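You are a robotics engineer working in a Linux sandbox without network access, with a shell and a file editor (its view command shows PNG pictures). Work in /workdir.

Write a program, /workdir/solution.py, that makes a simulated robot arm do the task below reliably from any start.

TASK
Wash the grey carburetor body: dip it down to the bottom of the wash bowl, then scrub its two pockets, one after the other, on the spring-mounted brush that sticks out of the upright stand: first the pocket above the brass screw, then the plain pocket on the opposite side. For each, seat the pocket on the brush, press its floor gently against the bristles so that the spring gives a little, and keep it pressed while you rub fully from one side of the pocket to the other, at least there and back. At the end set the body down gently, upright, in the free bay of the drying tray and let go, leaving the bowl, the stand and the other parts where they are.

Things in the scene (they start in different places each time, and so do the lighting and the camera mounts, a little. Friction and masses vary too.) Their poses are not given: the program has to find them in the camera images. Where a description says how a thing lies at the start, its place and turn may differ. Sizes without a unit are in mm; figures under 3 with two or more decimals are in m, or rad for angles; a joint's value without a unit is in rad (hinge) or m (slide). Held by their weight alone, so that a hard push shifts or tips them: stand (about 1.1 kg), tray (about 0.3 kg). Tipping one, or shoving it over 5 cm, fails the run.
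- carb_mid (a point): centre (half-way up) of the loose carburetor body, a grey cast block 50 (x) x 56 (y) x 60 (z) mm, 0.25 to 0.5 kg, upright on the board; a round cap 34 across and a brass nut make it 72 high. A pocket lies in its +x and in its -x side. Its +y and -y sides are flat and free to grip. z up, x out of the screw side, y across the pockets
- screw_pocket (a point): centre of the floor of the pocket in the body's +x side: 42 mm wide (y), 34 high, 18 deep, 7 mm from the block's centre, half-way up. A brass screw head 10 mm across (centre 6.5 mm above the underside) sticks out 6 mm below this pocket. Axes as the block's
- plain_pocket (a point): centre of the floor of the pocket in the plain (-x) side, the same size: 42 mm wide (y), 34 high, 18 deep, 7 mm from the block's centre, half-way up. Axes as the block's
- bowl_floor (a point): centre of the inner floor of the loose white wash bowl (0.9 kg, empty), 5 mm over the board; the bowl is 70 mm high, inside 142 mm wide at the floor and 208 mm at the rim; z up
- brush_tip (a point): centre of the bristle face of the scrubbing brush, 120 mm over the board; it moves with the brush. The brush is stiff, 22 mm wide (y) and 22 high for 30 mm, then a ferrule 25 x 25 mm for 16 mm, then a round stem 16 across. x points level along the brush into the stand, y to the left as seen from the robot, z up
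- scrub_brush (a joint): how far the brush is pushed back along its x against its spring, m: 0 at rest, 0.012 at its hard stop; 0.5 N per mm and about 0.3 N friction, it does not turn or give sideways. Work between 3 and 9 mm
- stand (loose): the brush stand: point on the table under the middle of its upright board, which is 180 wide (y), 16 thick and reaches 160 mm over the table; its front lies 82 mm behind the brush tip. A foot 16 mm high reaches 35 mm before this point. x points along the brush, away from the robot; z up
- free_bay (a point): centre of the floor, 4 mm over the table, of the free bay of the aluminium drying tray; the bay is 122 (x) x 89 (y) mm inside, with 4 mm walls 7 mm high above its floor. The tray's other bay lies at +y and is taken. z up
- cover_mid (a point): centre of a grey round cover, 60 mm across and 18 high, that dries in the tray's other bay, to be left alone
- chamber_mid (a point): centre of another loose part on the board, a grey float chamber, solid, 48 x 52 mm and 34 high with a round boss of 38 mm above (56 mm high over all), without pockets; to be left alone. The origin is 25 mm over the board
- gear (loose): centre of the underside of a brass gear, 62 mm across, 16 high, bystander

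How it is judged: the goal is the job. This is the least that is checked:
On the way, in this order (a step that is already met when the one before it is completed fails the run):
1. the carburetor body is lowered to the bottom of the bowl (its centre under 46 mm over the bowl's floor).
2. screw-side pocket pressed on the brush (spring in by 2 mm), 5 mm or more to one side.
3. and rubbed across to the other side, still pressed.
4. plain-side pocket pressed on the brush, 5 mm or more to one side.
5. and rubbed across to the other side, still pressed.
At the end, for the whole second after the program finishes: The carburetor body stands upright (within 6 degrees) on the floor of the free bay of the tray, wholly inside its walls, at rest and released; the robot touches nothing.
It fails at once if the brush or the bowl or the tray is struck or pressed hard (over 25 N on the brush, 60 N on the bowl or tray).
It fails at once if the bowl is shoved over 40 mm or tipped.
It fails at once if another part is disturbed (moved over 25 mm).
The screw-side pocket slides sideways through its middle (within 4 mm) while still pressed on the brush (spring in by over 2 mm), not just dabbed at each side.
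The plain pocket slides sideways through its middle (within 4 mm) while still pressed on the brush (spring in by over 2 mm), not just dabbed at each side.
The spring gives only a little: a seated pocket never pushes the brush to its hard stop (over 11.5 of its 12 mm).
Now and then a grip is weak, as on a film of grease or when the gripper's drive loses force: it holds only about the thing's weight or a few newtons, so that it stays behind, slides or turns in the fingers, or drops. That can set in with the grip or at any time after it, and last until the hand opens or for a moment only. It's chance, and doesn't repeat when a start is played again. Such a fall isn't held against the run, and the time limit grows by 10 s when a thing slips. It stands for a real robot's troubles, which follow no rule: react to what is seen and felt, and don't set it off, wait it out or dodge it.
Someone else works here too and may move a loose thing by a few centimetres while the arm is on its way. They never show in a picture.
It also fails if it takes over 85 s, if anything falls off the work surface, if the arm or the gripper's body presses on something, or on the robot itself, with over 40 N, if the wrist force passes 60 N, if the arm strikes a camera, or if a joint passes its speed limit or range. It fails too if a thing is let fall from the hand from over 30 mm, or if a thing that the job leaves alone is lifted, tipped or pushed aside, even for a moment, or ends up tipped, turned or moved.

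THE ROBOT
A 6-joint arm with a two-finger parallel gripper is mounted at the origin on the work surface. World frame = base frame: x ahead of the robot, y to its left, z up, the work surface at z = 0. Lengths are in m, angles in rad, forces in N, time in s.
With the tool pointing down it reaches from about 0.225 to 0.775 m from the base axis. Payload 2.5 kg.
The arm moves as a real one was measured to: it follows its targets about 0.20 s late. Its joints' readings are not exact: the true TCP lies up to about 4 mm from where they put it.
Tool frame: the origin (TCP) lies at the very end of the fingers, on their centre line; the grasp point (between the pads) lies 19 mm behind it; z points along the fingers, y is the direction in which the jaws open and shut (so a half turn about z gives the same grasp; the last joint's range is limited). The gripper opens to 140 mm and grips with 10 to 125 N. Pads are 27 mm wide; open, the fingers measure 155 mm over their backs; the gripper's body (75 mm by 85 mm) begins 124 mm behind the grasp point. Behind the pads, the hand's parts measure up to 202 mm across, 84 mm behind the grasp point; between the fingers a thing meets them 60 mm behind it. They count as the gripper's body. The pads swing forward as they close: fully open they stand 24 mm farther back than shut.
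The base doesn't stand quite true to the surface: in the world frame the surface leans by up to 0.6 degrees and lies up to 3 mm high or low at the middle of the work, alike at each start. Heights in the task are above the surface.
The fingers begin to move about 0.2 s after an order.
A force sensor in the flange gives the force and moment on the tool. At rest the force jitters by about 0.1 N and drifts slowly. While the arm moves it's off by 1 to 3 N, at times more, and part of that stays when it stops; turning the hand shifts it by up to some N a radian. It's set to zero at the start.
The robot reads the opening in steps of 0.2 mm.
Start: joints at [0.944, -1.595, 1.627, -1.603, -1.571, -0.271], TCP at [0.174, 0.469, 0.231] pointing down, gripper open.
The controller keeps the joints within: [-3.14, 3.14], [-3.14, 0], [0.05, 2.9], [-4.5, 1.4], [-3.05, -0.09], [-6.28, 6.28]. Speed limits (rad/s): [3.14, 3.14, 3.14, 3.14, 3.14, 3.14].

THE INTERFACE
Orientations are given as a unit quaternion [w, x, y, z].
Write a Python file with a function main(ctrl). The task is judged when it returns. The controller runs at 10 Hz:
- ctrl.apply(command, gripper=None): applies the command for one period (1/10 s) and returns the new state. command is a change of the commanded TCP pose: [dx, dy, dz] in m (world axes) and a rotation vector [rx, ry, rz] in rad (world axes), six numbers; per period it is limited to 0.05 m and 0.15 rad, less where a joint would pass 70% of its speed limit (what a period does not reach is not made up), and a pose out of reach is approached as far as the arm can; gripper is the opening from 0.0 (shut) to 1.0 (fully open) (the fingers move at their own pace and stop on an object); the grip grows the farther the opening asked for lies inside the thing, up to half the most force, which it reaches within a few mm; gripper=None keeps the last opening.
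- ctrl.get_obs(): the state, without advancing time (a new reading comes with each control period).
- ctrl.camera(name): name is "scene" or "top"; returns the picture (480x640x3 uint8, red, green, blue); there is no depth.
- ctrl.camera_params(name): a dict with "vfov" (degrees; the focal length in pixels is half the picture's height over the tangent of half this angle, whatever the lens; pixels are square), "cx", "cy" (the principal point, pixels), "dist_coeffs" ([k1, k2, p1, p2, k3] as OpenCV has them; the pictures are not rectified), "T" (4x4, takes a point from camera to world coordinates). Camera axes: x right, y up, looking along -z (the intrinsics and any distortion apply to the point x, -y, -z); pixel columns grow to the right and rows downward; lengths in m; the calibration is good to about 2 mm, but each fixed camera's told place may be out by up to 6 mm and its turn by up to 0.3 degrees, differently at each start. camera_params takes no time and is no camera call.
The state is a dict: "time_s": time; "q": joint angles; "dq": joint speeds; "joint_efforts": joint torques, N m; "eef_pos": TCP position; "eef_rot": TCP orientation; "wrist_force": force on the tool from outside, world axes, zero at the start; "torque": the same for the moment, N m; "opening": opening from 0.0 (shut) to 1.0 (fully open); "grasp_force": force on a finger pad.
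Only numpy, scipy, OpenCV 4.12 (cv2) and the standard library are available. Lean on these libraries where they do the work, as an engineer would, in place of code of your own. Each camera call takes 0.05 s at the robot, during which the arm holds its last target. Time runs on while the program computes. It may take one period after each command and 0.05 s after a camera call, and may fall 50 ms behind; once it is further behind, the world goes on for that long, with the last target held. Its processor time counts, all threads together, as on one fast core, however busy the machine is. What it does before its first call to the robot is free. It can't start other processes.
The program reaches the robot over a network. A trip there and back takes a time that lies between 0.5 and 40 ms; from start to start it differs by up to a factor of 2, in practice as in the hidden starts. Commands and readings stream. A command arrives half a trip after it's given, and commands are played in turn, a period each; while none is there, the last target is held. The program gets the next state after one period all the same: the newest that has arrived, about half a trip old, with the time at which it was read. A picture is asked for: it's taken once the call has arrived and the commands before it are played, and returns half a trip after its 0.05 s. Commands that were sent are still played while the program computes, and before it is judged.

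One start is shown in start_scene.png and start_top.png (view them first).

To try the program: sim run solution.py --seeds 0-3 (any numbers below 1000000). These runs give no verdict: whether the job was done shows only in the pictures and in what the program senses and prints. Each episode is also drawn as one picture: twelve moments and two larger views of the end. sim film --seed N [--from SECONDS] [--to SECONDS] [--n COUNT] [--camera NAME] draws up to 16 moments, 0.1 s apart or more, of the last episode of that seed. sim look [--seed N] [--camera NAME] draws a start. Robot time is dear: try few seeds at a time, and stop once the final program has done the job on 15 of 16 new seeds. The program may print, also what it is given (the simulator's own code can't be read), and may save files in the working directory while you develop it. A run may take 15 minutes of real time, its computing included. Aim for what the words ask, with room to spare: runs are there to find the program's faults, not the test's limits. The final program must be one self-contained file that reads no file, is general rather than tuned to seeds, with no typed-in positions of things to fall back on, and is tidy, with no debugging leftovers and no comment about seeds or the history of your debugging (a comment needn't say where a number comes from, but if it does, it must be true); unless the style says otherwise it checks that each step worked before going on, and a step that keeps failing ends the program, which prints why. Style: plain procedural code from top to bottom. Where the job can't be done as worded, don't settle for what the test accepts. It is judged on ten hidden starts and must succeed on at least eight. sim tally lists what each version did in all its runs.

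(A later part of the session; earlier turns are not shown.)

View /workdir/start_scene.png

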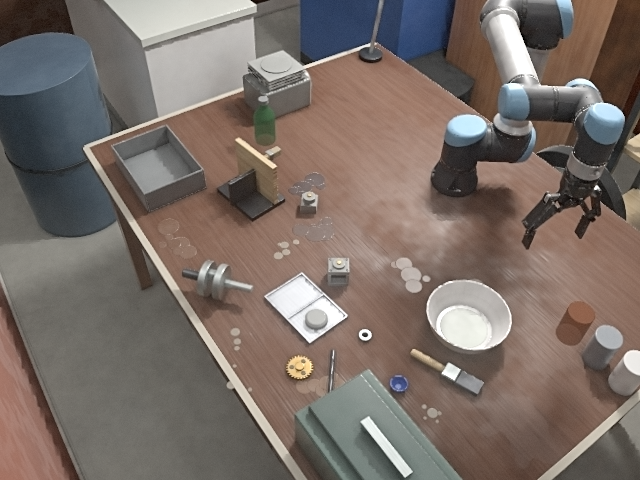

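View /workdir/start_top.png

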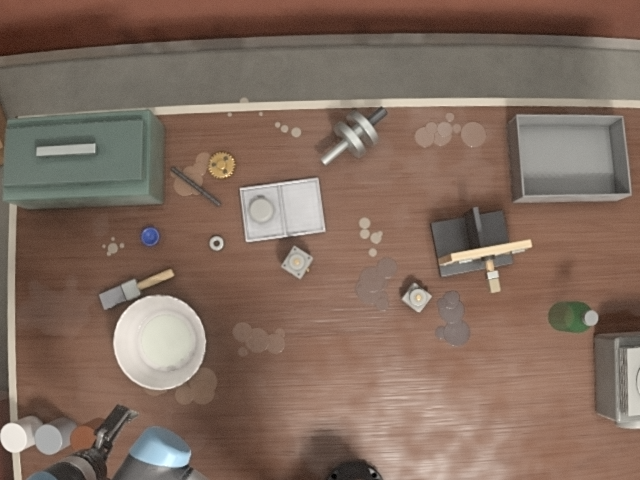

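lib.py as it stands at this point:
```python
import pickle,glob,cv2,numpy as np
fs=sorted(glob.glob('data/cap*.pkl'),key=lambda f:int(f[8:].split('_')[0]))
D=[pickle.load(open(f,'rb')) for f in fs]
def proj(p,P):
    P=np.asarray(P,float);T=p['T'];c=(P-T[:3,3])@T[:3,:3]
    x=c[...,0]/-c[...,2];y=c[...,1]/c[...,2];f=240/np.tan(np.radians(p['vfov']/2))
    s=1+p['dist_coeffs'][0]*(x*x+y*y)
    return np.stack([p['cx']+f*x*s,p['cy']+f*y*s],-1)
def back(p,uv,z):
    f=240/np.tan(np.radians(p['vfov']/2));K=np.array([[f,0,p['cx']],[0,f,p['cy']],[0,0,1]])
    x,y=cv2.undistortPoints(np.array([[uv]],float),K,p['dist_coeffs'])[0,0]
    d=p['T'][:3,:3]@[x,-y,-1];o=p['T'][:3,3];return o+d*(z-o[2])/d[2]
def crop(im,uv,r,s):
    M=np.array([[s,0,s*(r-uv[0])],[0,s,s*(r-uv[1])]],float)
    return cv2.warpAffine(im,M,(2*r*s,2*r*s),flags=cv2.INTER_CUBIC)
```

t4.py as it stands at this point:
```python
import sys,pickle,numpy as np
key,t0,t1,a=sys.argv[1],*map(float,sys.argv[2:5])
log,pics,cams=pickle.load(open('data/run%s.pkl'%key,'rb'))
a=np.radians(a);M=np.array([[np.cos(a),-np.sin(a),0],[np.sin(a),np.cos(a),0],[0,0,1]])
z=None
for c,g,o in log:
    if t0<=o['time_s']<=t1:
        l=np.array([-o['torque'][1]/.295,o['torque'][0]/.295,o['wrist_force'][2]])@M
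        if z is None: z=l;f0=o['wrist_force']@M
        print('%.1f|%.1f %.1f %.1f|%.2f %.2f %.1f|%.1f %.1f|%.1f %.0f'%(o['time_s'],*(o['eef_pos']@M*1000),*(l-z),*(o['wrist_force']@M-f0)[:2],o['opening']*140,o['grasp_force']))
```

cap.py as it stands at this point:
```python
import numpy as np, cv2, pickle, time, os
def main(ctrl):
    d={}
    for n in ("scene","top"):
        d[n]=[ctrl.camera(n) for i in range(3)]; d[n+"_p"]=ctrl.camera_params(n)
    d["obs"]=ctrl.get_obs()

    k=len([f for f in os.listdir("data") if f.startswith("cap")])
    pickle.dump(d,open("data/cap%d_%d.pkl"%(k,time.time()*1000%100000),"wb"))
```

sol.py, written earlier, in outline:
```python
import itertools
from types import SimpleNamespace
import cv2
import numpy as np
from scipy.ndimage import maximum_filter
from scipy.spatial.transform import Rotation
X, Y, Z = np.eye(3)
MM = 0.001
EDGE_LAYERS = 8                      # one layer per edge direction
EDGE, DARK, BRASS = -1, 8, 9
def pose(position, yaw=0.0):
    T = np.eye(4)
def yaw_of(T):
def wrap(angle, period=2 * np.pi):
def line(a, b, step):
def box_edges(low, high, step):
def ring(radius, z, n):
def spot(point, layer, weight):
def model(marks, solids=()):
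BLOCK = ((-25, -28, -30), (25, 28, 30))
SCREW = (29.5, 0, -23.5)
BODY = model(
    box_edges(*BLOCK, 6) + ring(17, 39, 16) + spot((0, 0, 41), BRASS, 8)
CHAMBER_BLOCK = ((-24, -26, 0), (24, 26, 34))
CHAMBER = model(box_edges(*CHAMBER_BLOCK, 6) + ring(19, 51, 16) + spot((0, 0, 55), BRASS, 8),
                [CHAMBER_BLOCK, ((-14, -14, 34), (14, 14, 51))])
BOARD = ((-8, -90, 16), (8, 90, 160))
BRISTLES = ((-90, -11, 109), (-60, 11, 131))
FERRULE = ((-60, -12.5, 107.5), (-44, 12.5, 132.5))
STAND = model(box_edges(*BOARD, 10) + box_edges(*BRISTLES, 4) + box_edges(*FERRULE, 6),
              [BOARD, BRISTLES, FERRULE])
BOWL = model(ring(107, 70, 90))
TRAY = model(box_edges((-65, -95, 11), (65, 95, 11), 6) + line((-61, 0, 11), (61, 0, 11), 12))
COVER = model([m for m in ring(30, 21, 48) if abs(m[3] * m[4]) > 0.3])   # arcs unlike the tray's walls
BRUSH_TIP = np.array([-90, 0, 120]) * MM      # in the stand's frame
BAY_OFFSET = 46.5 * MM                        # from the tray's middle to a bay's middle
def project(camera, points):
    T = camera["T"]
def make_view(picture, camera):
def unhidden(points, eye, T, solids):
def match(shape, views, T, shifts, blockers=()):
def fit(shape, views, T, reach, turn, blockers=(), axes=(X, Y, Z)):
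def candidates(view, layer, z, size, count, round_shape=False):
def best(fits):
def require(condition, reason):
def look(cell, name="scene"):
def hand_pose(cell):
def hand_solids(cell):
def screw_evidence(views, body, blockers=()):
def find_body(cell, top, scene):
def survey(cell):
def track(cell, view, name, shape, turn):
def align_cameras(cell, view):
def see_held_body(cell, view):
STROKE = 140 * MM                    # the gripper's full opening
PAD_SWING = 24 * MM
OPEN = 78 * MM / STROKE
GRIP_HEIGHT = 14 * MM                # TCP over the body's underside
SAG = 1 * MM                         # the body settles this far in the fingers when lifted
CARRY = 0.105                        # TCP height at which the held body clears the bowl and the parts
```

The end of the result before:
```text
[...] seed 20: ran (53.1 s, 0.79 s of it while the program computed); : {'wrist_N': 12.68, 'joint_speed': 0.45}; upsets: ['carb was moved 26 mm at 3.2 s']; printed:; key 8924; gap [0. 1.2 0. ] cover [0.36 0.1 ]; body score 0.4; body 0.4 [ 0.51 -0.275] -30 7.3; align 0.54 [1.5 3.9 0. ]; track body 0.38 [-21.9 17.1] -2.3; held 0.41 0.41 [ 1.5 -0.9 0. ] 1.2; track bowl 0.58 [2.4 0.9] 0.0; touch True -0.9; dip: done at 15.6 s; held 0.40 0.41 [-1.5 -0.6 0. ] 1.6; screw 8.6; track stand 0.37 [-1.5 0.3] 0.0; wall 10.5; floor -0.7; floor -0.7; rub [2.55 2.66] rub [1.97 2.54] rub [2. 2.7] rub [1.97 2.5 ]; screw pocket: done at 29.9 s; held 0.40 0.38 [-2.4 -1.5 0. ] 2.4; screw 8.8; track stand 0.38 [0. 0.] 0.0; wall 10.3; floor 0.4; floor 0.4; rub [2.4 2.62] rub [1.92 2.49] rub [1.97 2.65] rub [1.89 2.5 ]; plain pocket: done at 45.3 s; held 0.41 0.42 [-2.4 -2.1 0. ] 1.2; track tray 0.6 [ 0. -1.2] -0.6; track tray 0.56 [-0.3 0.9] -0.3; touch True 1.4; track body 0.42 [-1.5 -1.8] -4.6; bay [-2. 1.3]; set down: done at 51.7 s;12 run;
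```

```bash
cd /workdir; python3 - <<'E'
from lib import *
rows=[]
for key,c in (('6242',(.5,-.19,.03)),('7774',(.52,-.23,.03)),('0180',(.47,-.23,.03)),('7493',(.5,-.1,.03)),('4690',(.55,-.2,.03))):
    log,pics,cams=pickle.load(open('data/run%s.pkl'%key,'rb'))
    r=[crop(im,proj(cams[n],c),*((60,3) if len(pics)>2 else (90,2))) for n,o,im in pics[:4]]
    while len(r)<4:r.append(cv2.resize(pics[len(r)-2][2],(360,360)))
    rows.append(np.hstack(r))
cv2.imwrite('z.png',np.vstack(rows)[:,:,::-1])
E
python3 t4.py 6242 5.6 7.4 0;echo;  python3 t4.py 7774 5.6 7 0; echo; python3 t4.py 0180 5.8 7 0; echo; python3 t4.py 0834 7.3 13 0
```

View /workdir/z.png

```text
5.6|459.9 -188.9 87.2|0.00 0.00 0.0|0.0 0.0|78.0 1
5.7|459.9 -189.1 86.1|0.06 -0.06 0.2|0.3 0.1|78.0 1
5.9|459.9 -189.2 85.3|0.09 -0.07 0.7|0.5 -0.1|78.0 1
6.0|459.9 -189.2 85.1|-0.16 -0.11 1.1|0.5 0.1|78.0 1
6.1|460.0 -189.3 83.8|-0.26 -0.13 1.2|0.5 0.0|78.0 1
6.2|460.0 -189.3 80.0|-0.19 0.01 1.4|-0.0 0.3|78.0 1
6.3|459.9 -189.2 74.7|-0.19 -0.10 0.6|-0.2 -0.2|78.0 1
6.4|459.9 -189.2 70.0|-0.23 0.01 0.6|0.5 -0.2|78.0 1
6.5|459.9 -189.3 66.5|-0.22 0.02 0.8|0.9 0.0|78.0 1
6.6|459.9 -189.3 63.5|-0.20 -0.00 0.7|-0.0 -0.2|78.0 1
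6.7|459.9 -189.2 60.7|-0.22 0.00 1.1|0.2 -0.2|78.0 1
6.8|459.9 -189.3 58.0|-0.29 0.02 1.5|0.3 -0.1|78.0 0
6.9|460.6 -189.4 55.9|2.48 3.52 16.3|-0.4 3.1|78.0 0
7.0|461.7 -189.7 54.9|3.95 5.72 25.3|-1.1 4.9|78.0 0
7.1|460.8 -189.5 56.2|-0.24 1.04 1.0|0.1 1.2|78.0 0
7.2|461.2 -189.6 56.5|0.18 2.17 5.1|-0.8 1.8|78.0 0
7.3|461.9 -189.8 56.1|0.72 2.50 9.0|-0.9 2.2|78.0 0
7.4|462.3 -190.0 56.0|0.86 2.86 10.3|-1.4 2.5|78.0 0

5.7|500.8 -230.0 85.2|0.00 0.00 0.0|0.0 0.0|78.0 0
5.8|500.8 -230.1 85.0|-0.02 0.00 0.2|-0.1 0.1|78.0 0
5.9|500.9 -230.2 83.6|-0.04 -0.02 0.5|-0.0 0.1|78.0 0
6.0|500.8 -230.2 79.8|-0.06 0.02 0.4|0.2 -0.1|78.0 0
6.1|500.8 -230.2 74.5|-0.02 -0.03 0.3|0.4 0.2|78.0 0
6.2|500.8 -230.1 69.9|-0.02 0.01 -0.3|0.3 0.3|78.0 0
6.3|500.8 -230.1 66.3|-0.05 0.01 0.4|-0.2 0.5|78.0 0
6.4|500.8 -230.2 63.4|-0.01 -0.02 -0.1|0.2 -0.2|78.0 0
6.5|501.1 -230.3 60.9|-0.77 2.33 13.7|-2.7 4.0|78.0 0
6.6|501.5 -230.6 59.6|-2.00 1.96 17.2|-4.7 3.8|78.0 0
6.7|501.3 -230.4 61.2|-0.05 0.02 0.1|0.2 0.2|78.0 0
6.8|501.5 -230.5 61.4|-0.85 1.62 6.8|-1.9 2.7|78.0 0
6.9|502.1 -231.1 61.2|1.13 -1.38 11.6|-0.5 -0.3|78.0 0
7.0|502.4 -231.4 61.1|1.11 -1.32 13.9|-1.2 -0.0|78.0 0

5.9|415.9 -236.3 69.9|0.00 0.00 0.0|0.0 0.0|78.0 0
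6.0|415.9 -236.3 66.4|0.01 0.01 -0.2|0.1 -0.3|78.0 0
6.1|415.9 -236.3 63.4|0.03 -0.01 -0.3|0.2 -0.1|78.0 0
6.2|415.9 -236.3 60.6|0.02 0.01 -0.4|0.7 -0.2|78.0 0
6.3|415.9 -236.3 57.9|0.01 0.02 -0.4|0.5 0.2|78.0 0
6.4|415.9 -236.3 55.2|0.02 -0.02 0.6|0.6 -0.3|78.0 0
6.5|416.5 -236.8 53.3|1.02 -0.02 14.0|-1.4 1.2|78.0 0
6.6|416.7 -237.0 52.5|0.64 -0.04 14.4|-2.4 1.5|78.0 0
6.7|416.8 -237.0 54.5|0.15 0.08 1.6|0.3 0.2|78.0 0
6.8|416.8 -237.0 54.4|0.68 1.13 8.0|-0.3 2.0|78.0 0
6.9|417.3 -237.4 54.0|1.10 0.77 12.2|-1.2 2.2|78.0 0
7.0|417.4 -237.5 53.7|0.94 0.98 13.1|-1.4 2.5|78.0 0

7.4|514.8 -125.3 14.3|0.00 0.00 0.0|0.0 0.0|78.0 0
7.5|514.8 -125.3 14.1|-0.03 0.03 -0.0|0.2 0.0|60.7 0
7.6|514.8 -125.3 14.1|0.05 -0.04 -0.0|0.3 0.0|60.1 0
7.7|515.3 -125.4 14.5|0.58 0.90 5.2|0.3 0.1|54.9 63
7.8|515.3 -125.4 14.5|0.44 0.88 5.1|0.3 0.3|54.9 63
7.9|515.1 -125.4 14.3|1.22 -0.07 -0.2|1.5 -0.3|55.3 32
8.0|514.9 -125.3 14.3|0.72 0.04 -1.7|0.6 -0.3|55.5 22
8.1|514.7 -125.2 15.2|0.03 0.21 -1.9|-0.0 0.0|55.5 21
8.2|514.9 -125.3 15.3|-0.98 0.25 2.0|-1.0 0.0|55.5 21
8.3|515.0 -125.3 14.9|-0.41 0.09 1.9|-0.3 -0.1|55.5 22
8.4|515.0 -125.4 14.6|-0.23 0.06 2.0|-0.2 -0.1|55.5 22
8.5|515.0 -125.3 14.5|-0.25 0.08 2.1|-0.2 -0.3|55.5 22
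8.6|515.1 -125.4 14.4|-0.23 0.08 1.8|-0.2 -0.1|55.5 22
8.7|515.1 -125.4 14.5|-0.26 0.10 1.9|-0.1 -0.1|55.5 22
8.8|515.1 -125.4 14.1|-0.05 -0.01 2.1|-0.1 -0.4|55.5 22
8.9|515.1 -125.4 13.7|-0.02 -0.04 1.9|-0.4 -0.5|55.5 22
9.0|515.1 -125.4 13.6|-0.07 -0.01 1.9|-0.1 -0.5|55.5 22
9.1|515.1 -125.4 13.6|0.41 -0.16 -0.4|0.5 -0.3|55.5 22
9.2|515.1 -125.4 13.6|0.53 -0.13 -1.1|0.5 0.0|55.5 21
9.3|515.1 -125.4 13.7|0.06 -0.02 -0.3|0.3 0.2|61.9 0
9.4|515.1 -125.4 13.7|0.06 0.02 -0.2|0.1 -0.2|62.1 0
9.5|515.1 -125.4 13.7|0.04 -0.01 -0.4|0.2 0.2|62.1 0
9.6|515.1 -125.4 13.7|0.06 -0.03 -0.2|0.2 0.1|77.6 0
9.7|515.1 -125.4 13.8|0.00 0.00 -0.2|0.1 -0.1|78.0 0
9.8|515.0 -125.4 15.2|-0.01 -0.02 -0.5|0.2 0.1|78.0 0
9.9|515.0 -125.3 20.1|0.04 0.01 -0.9|0.4 -0.1|78.0 0
10.0|515.0 -125.3 29.1|0.07 0.01 -1.1|-0.2 0.1|78.0 0
10.1|515.2 -125.5 42.2|0.05 -0.01 -0.9|0.3 0.1|78.0 0
10.2|515.4 -125.5 57.6|0.09 -0.04 -0.7|0.1 0.4|78.0 0
10.3|515.5 -125.6 73.9|0.04 -0.01 0.2|-0.0 0.1|78.0 0
10.4|515.5 -125.6 89.1|0.05 -0.01 0.3|0.1 -0.5|78.0 0
10.5|515.5 -125.6 101.2|0.07 -0.04 0.7|0.3 -0.4|78.0 0
10.6|515.4 -125.6 109.0|0.02 -0.04 0.4|0.2 -0.5|78.0 0
10.7|515.3 -125.5 112.7|0.06 -0.02 -0.1|0.4 0.0|78.0 0
10.8|515.2 -125.4 114.1|0.10 -0.03 -0.9|0.3 0.0|78.0 0
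10.9|515.2 -125.4 114.7|0.02 -0.04 -0.7|-0.1 0.1|78.0 0
11.0|515.1 -125.4 114.9|0.09 0.03 -0.6|-0.6 -0.2|78.0 0
11.1|515.1 -125.4 115.0|0.03 -0.02 -0.3|-0.9 0.6|78.0 0
11.2|515.1 -125.4 115.0|0.03 0.00 -0.6|-0.4 0.1|78.0 0
11.3|515.1 -125.4 115.0|0.04 0.02 -0.3|-0.8 0.6|78.0 0
11.4|515.1 -125.4 115.0|0.07 -0.02 -0.7|-1.2 -0.1|78.0 0
11.5|515.1 -125.4 115.0|0.03 -0.00 -0.9|-2.4 0.0|78.0 0
11.6|515.1 -125.4 115.0|0.05 0.01 -0.8|-2.6 -0.1|78.0 0
11.7|515.1 -125.4 115.0|0.02 0.01 -0.5|-2.8 -0.8|78.0 0
11.8|515.1 -125.4 115.0|0.02 -0.04 -0.3|-2.8 -0.7|78.0 0
11.9|515.1 -125.4 115.0|0.02 0.01 -0.9|-2.5 -0.9|78.0 0
12.0|515.1 -125.4 115.0|0.07 -0.02 -0.9|-2.7 -0.8|78.0 0
12.1|515.1 -125.4 115.0|0.05 0.00 -0.9|-3.0 -0.9|78.0 0
12.3|515.1 -125.4 115.0|0.03 -0.01 -0.3|-2.9 -0.7|78.0 0
12.4|515.1 -125.4 114.7|0.06 0.00 -0.6|-3.2 -0.5|78.0 0
12.5|515.1 -125.4 113.7|0.07 -0.05 -0.1|-2.5 -0.7|78.0 0
12.6|515.1 -125.4 111.8|0.01 -0.00 0.0|-2.7 -0.4|78.0 0
12.7|515.2 -125.5 109.1|0.02 -0.02 0.0|-2.8 0.4|78.0 0
12.8|515.2 -125.5 105.6|0.06 -0.00 -0.1|-1.7 0.3|78.0 0
12.9|515.1 -125.5 101.7|0.01 -0.00 0.4|-1.7 0.1|78.0 0
```

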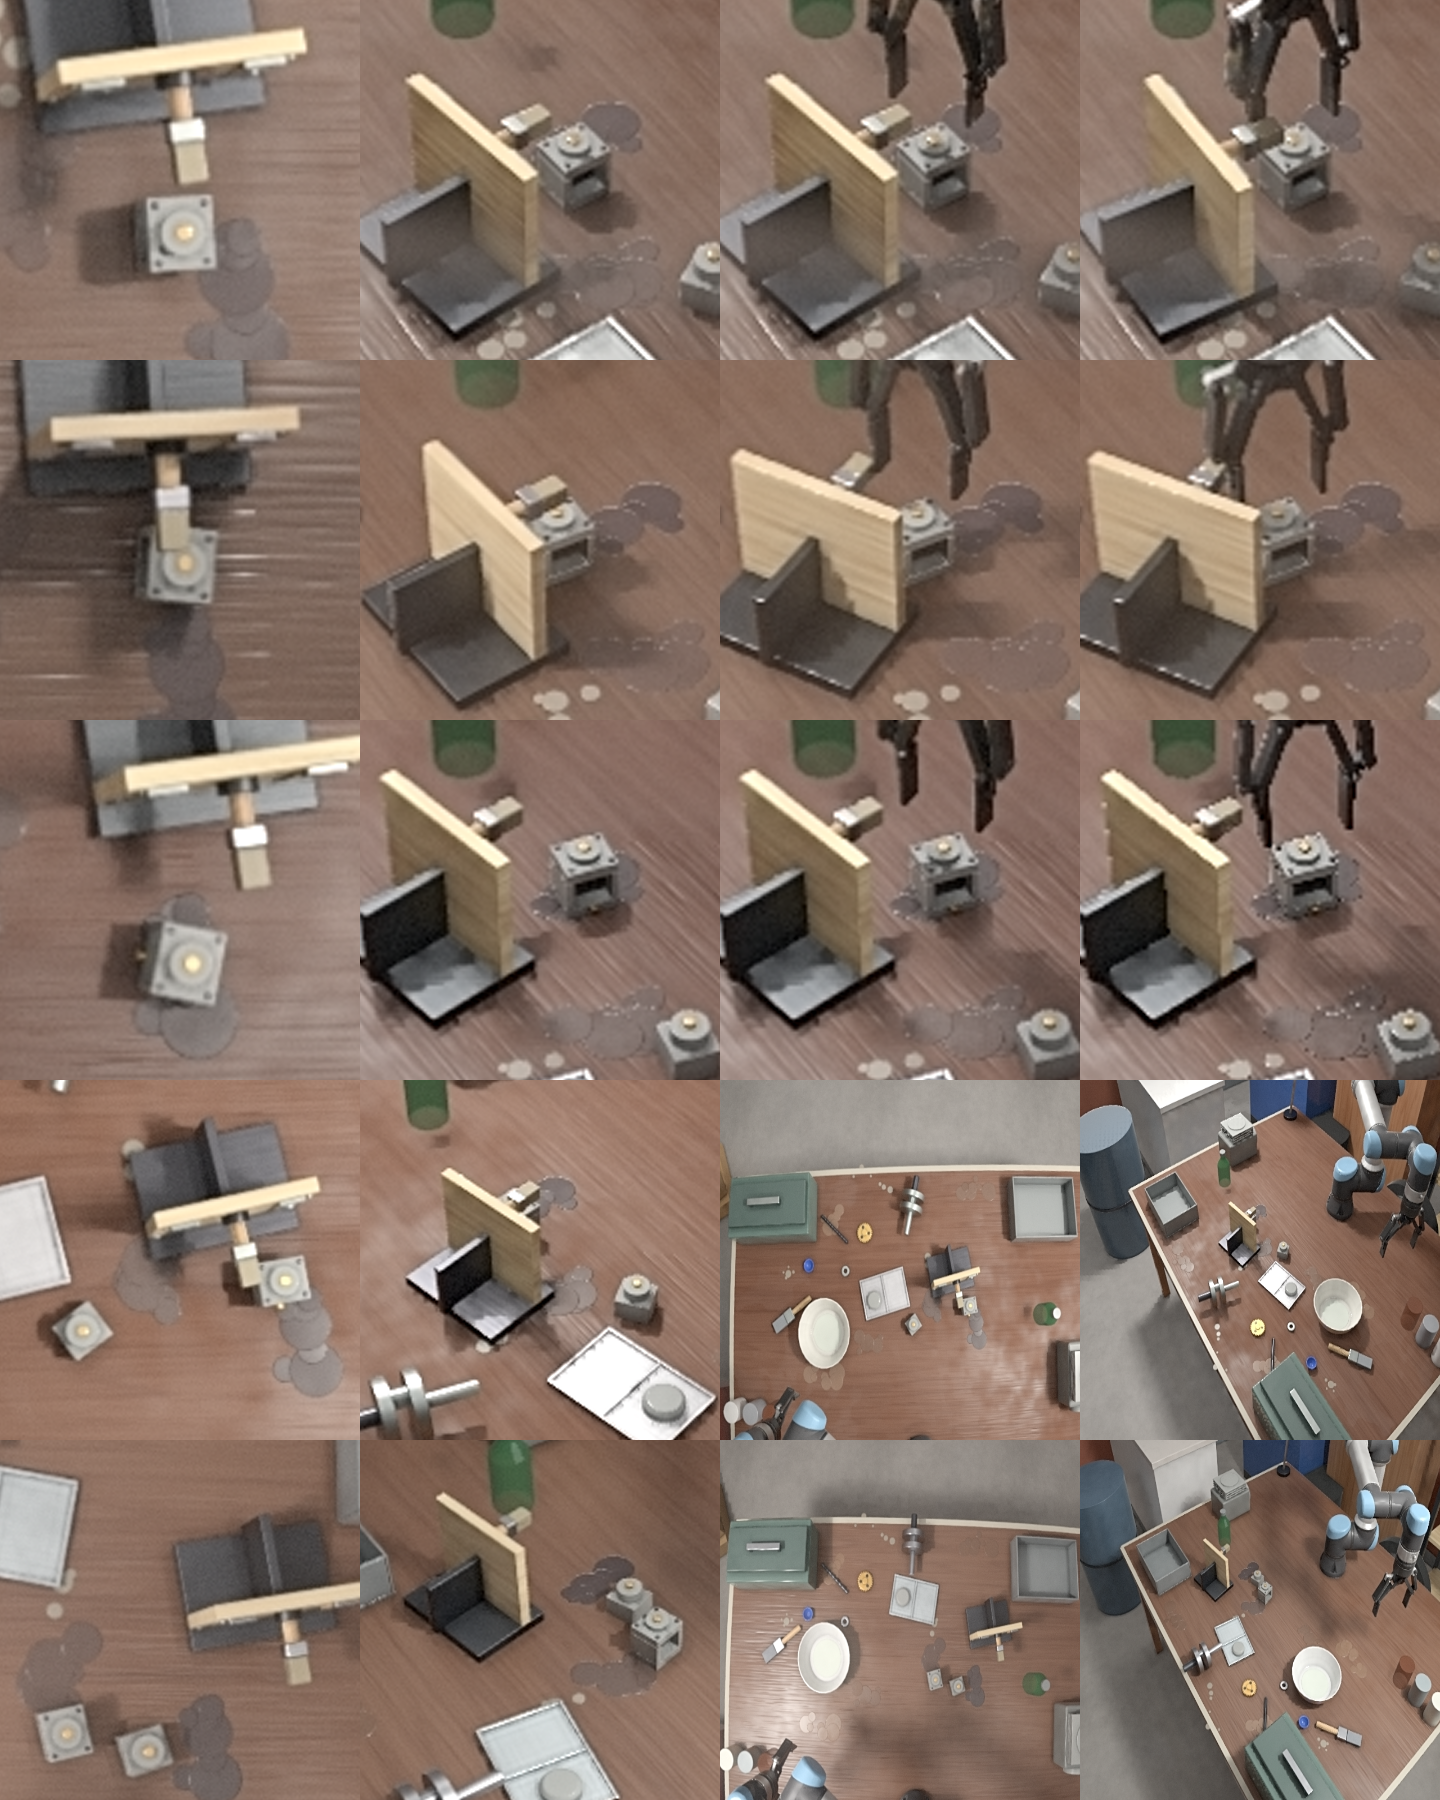

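```bash
cd /workdir; cat > cap.py <<'E'
import pickle
def main(ctrl):
    cams = {n: ctrl.camera_params(n) for n in ("top", "scene")}
    key = "%04d" % (abs(cams["top"]["T"][0, 3]) * 1e6 % 10000)
    print("key",key)
    pickle.dump(([],[(n,ctrl.get_obs(),ctrl.camera(n)) for n in cams],cams),open("data/st%s.pkl"%key,"wb"))
E
sim run cap.py --seeds 100-139 | grep -e ^seed -e key | paste - - | awk '{printf "%s%s ",$2,$NF}'; cat > t8.py <<'E'
from lib import *
from sol import *
for key,t in (('7987',2.5),('1009',2.5),('8585',2.9),('6929',3.1),('0834',2.5),('7229',2.7),('8924',3.2)):
    log,pics,cams=pickle.load(open('data/run%s.pkl'%key,'rb'))
    o=min((l[2] for l in log),key=lambda o:abs(o['time_s']-t));print(key,((o['eef_pos']-pics[2][1]['eef_pos']+[0,0,.085])*1000).round(),pics[2][1]['time_s'])
log,pics,cams=pickle.load(open('data/run4690.pkl','rb'))
top=make_view(pics[0][2],cams['top'])
for T in candidates(top, "yellow", 0.16, (0.016, 0.18), 4): print(T[:2,3],yaw_of(T),[(round(s,2),U[:2,3].round(3)) for s,U in [fit(STAND,[top],T@pose(0,a),.012,.08) for a in (0,np.pi)]])
E
python3 t8.py
```

```text
100:3716 101:1789 102:6319 103:7339 104:0325 105:2760 106:3965 107:9973 108:4634 109:1841 110:0640 111:5209 112:0973 113:7893 114:3622 115:8275 116:5595 117:2579 118:1811 119:3567 120:8936 121:8737 122:0934 123:3381 124:8758 125:7898 126:3333 127:6608 128:5224 129:3777 130:8468 131:0560 132:6931 133:4619 134:9141 135:8281 136:7741 137:1365 138:1219 139:3964 7987 [-77.  90. 110.] 3.3917
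1009 [-134.  246.  133.] 3.875
8585 [-64.  87. 105.] 3.8417
6929 [-43. 105. 106.] 3.9917
0834 [-125.  202.  126.] 3.7667
7229 [-58. 132. 112.] 3.7
8924 [-101.  230.  121.] 4.5583
[ 0.558 -0.27 ] 0.20698145098287934 [(np.float64(0.3), array([ 0.562, -0.286])), (np.float64(0.28), array([ 0.56 , -0.274]))]
[0.526 0.51 ] 0.6514258954273231 [(np.float64(0.17), array([0.523, 0.515])), (np.float64(0.18), array([0.522, 0.517]))]
[0.554 0.458] 0.47364811764954595 [(np.float64(0.14), array([0.555, 0.448])), (np.float64(0.19), array([0.543, 0.448]))]
[ 0.39  -0.442] -0.2374629934615646 [(np.float64(0.09), array([ 0.39 , -0.428])), (np.float64(0.14), array([ 0.382, -0.458]))]
```

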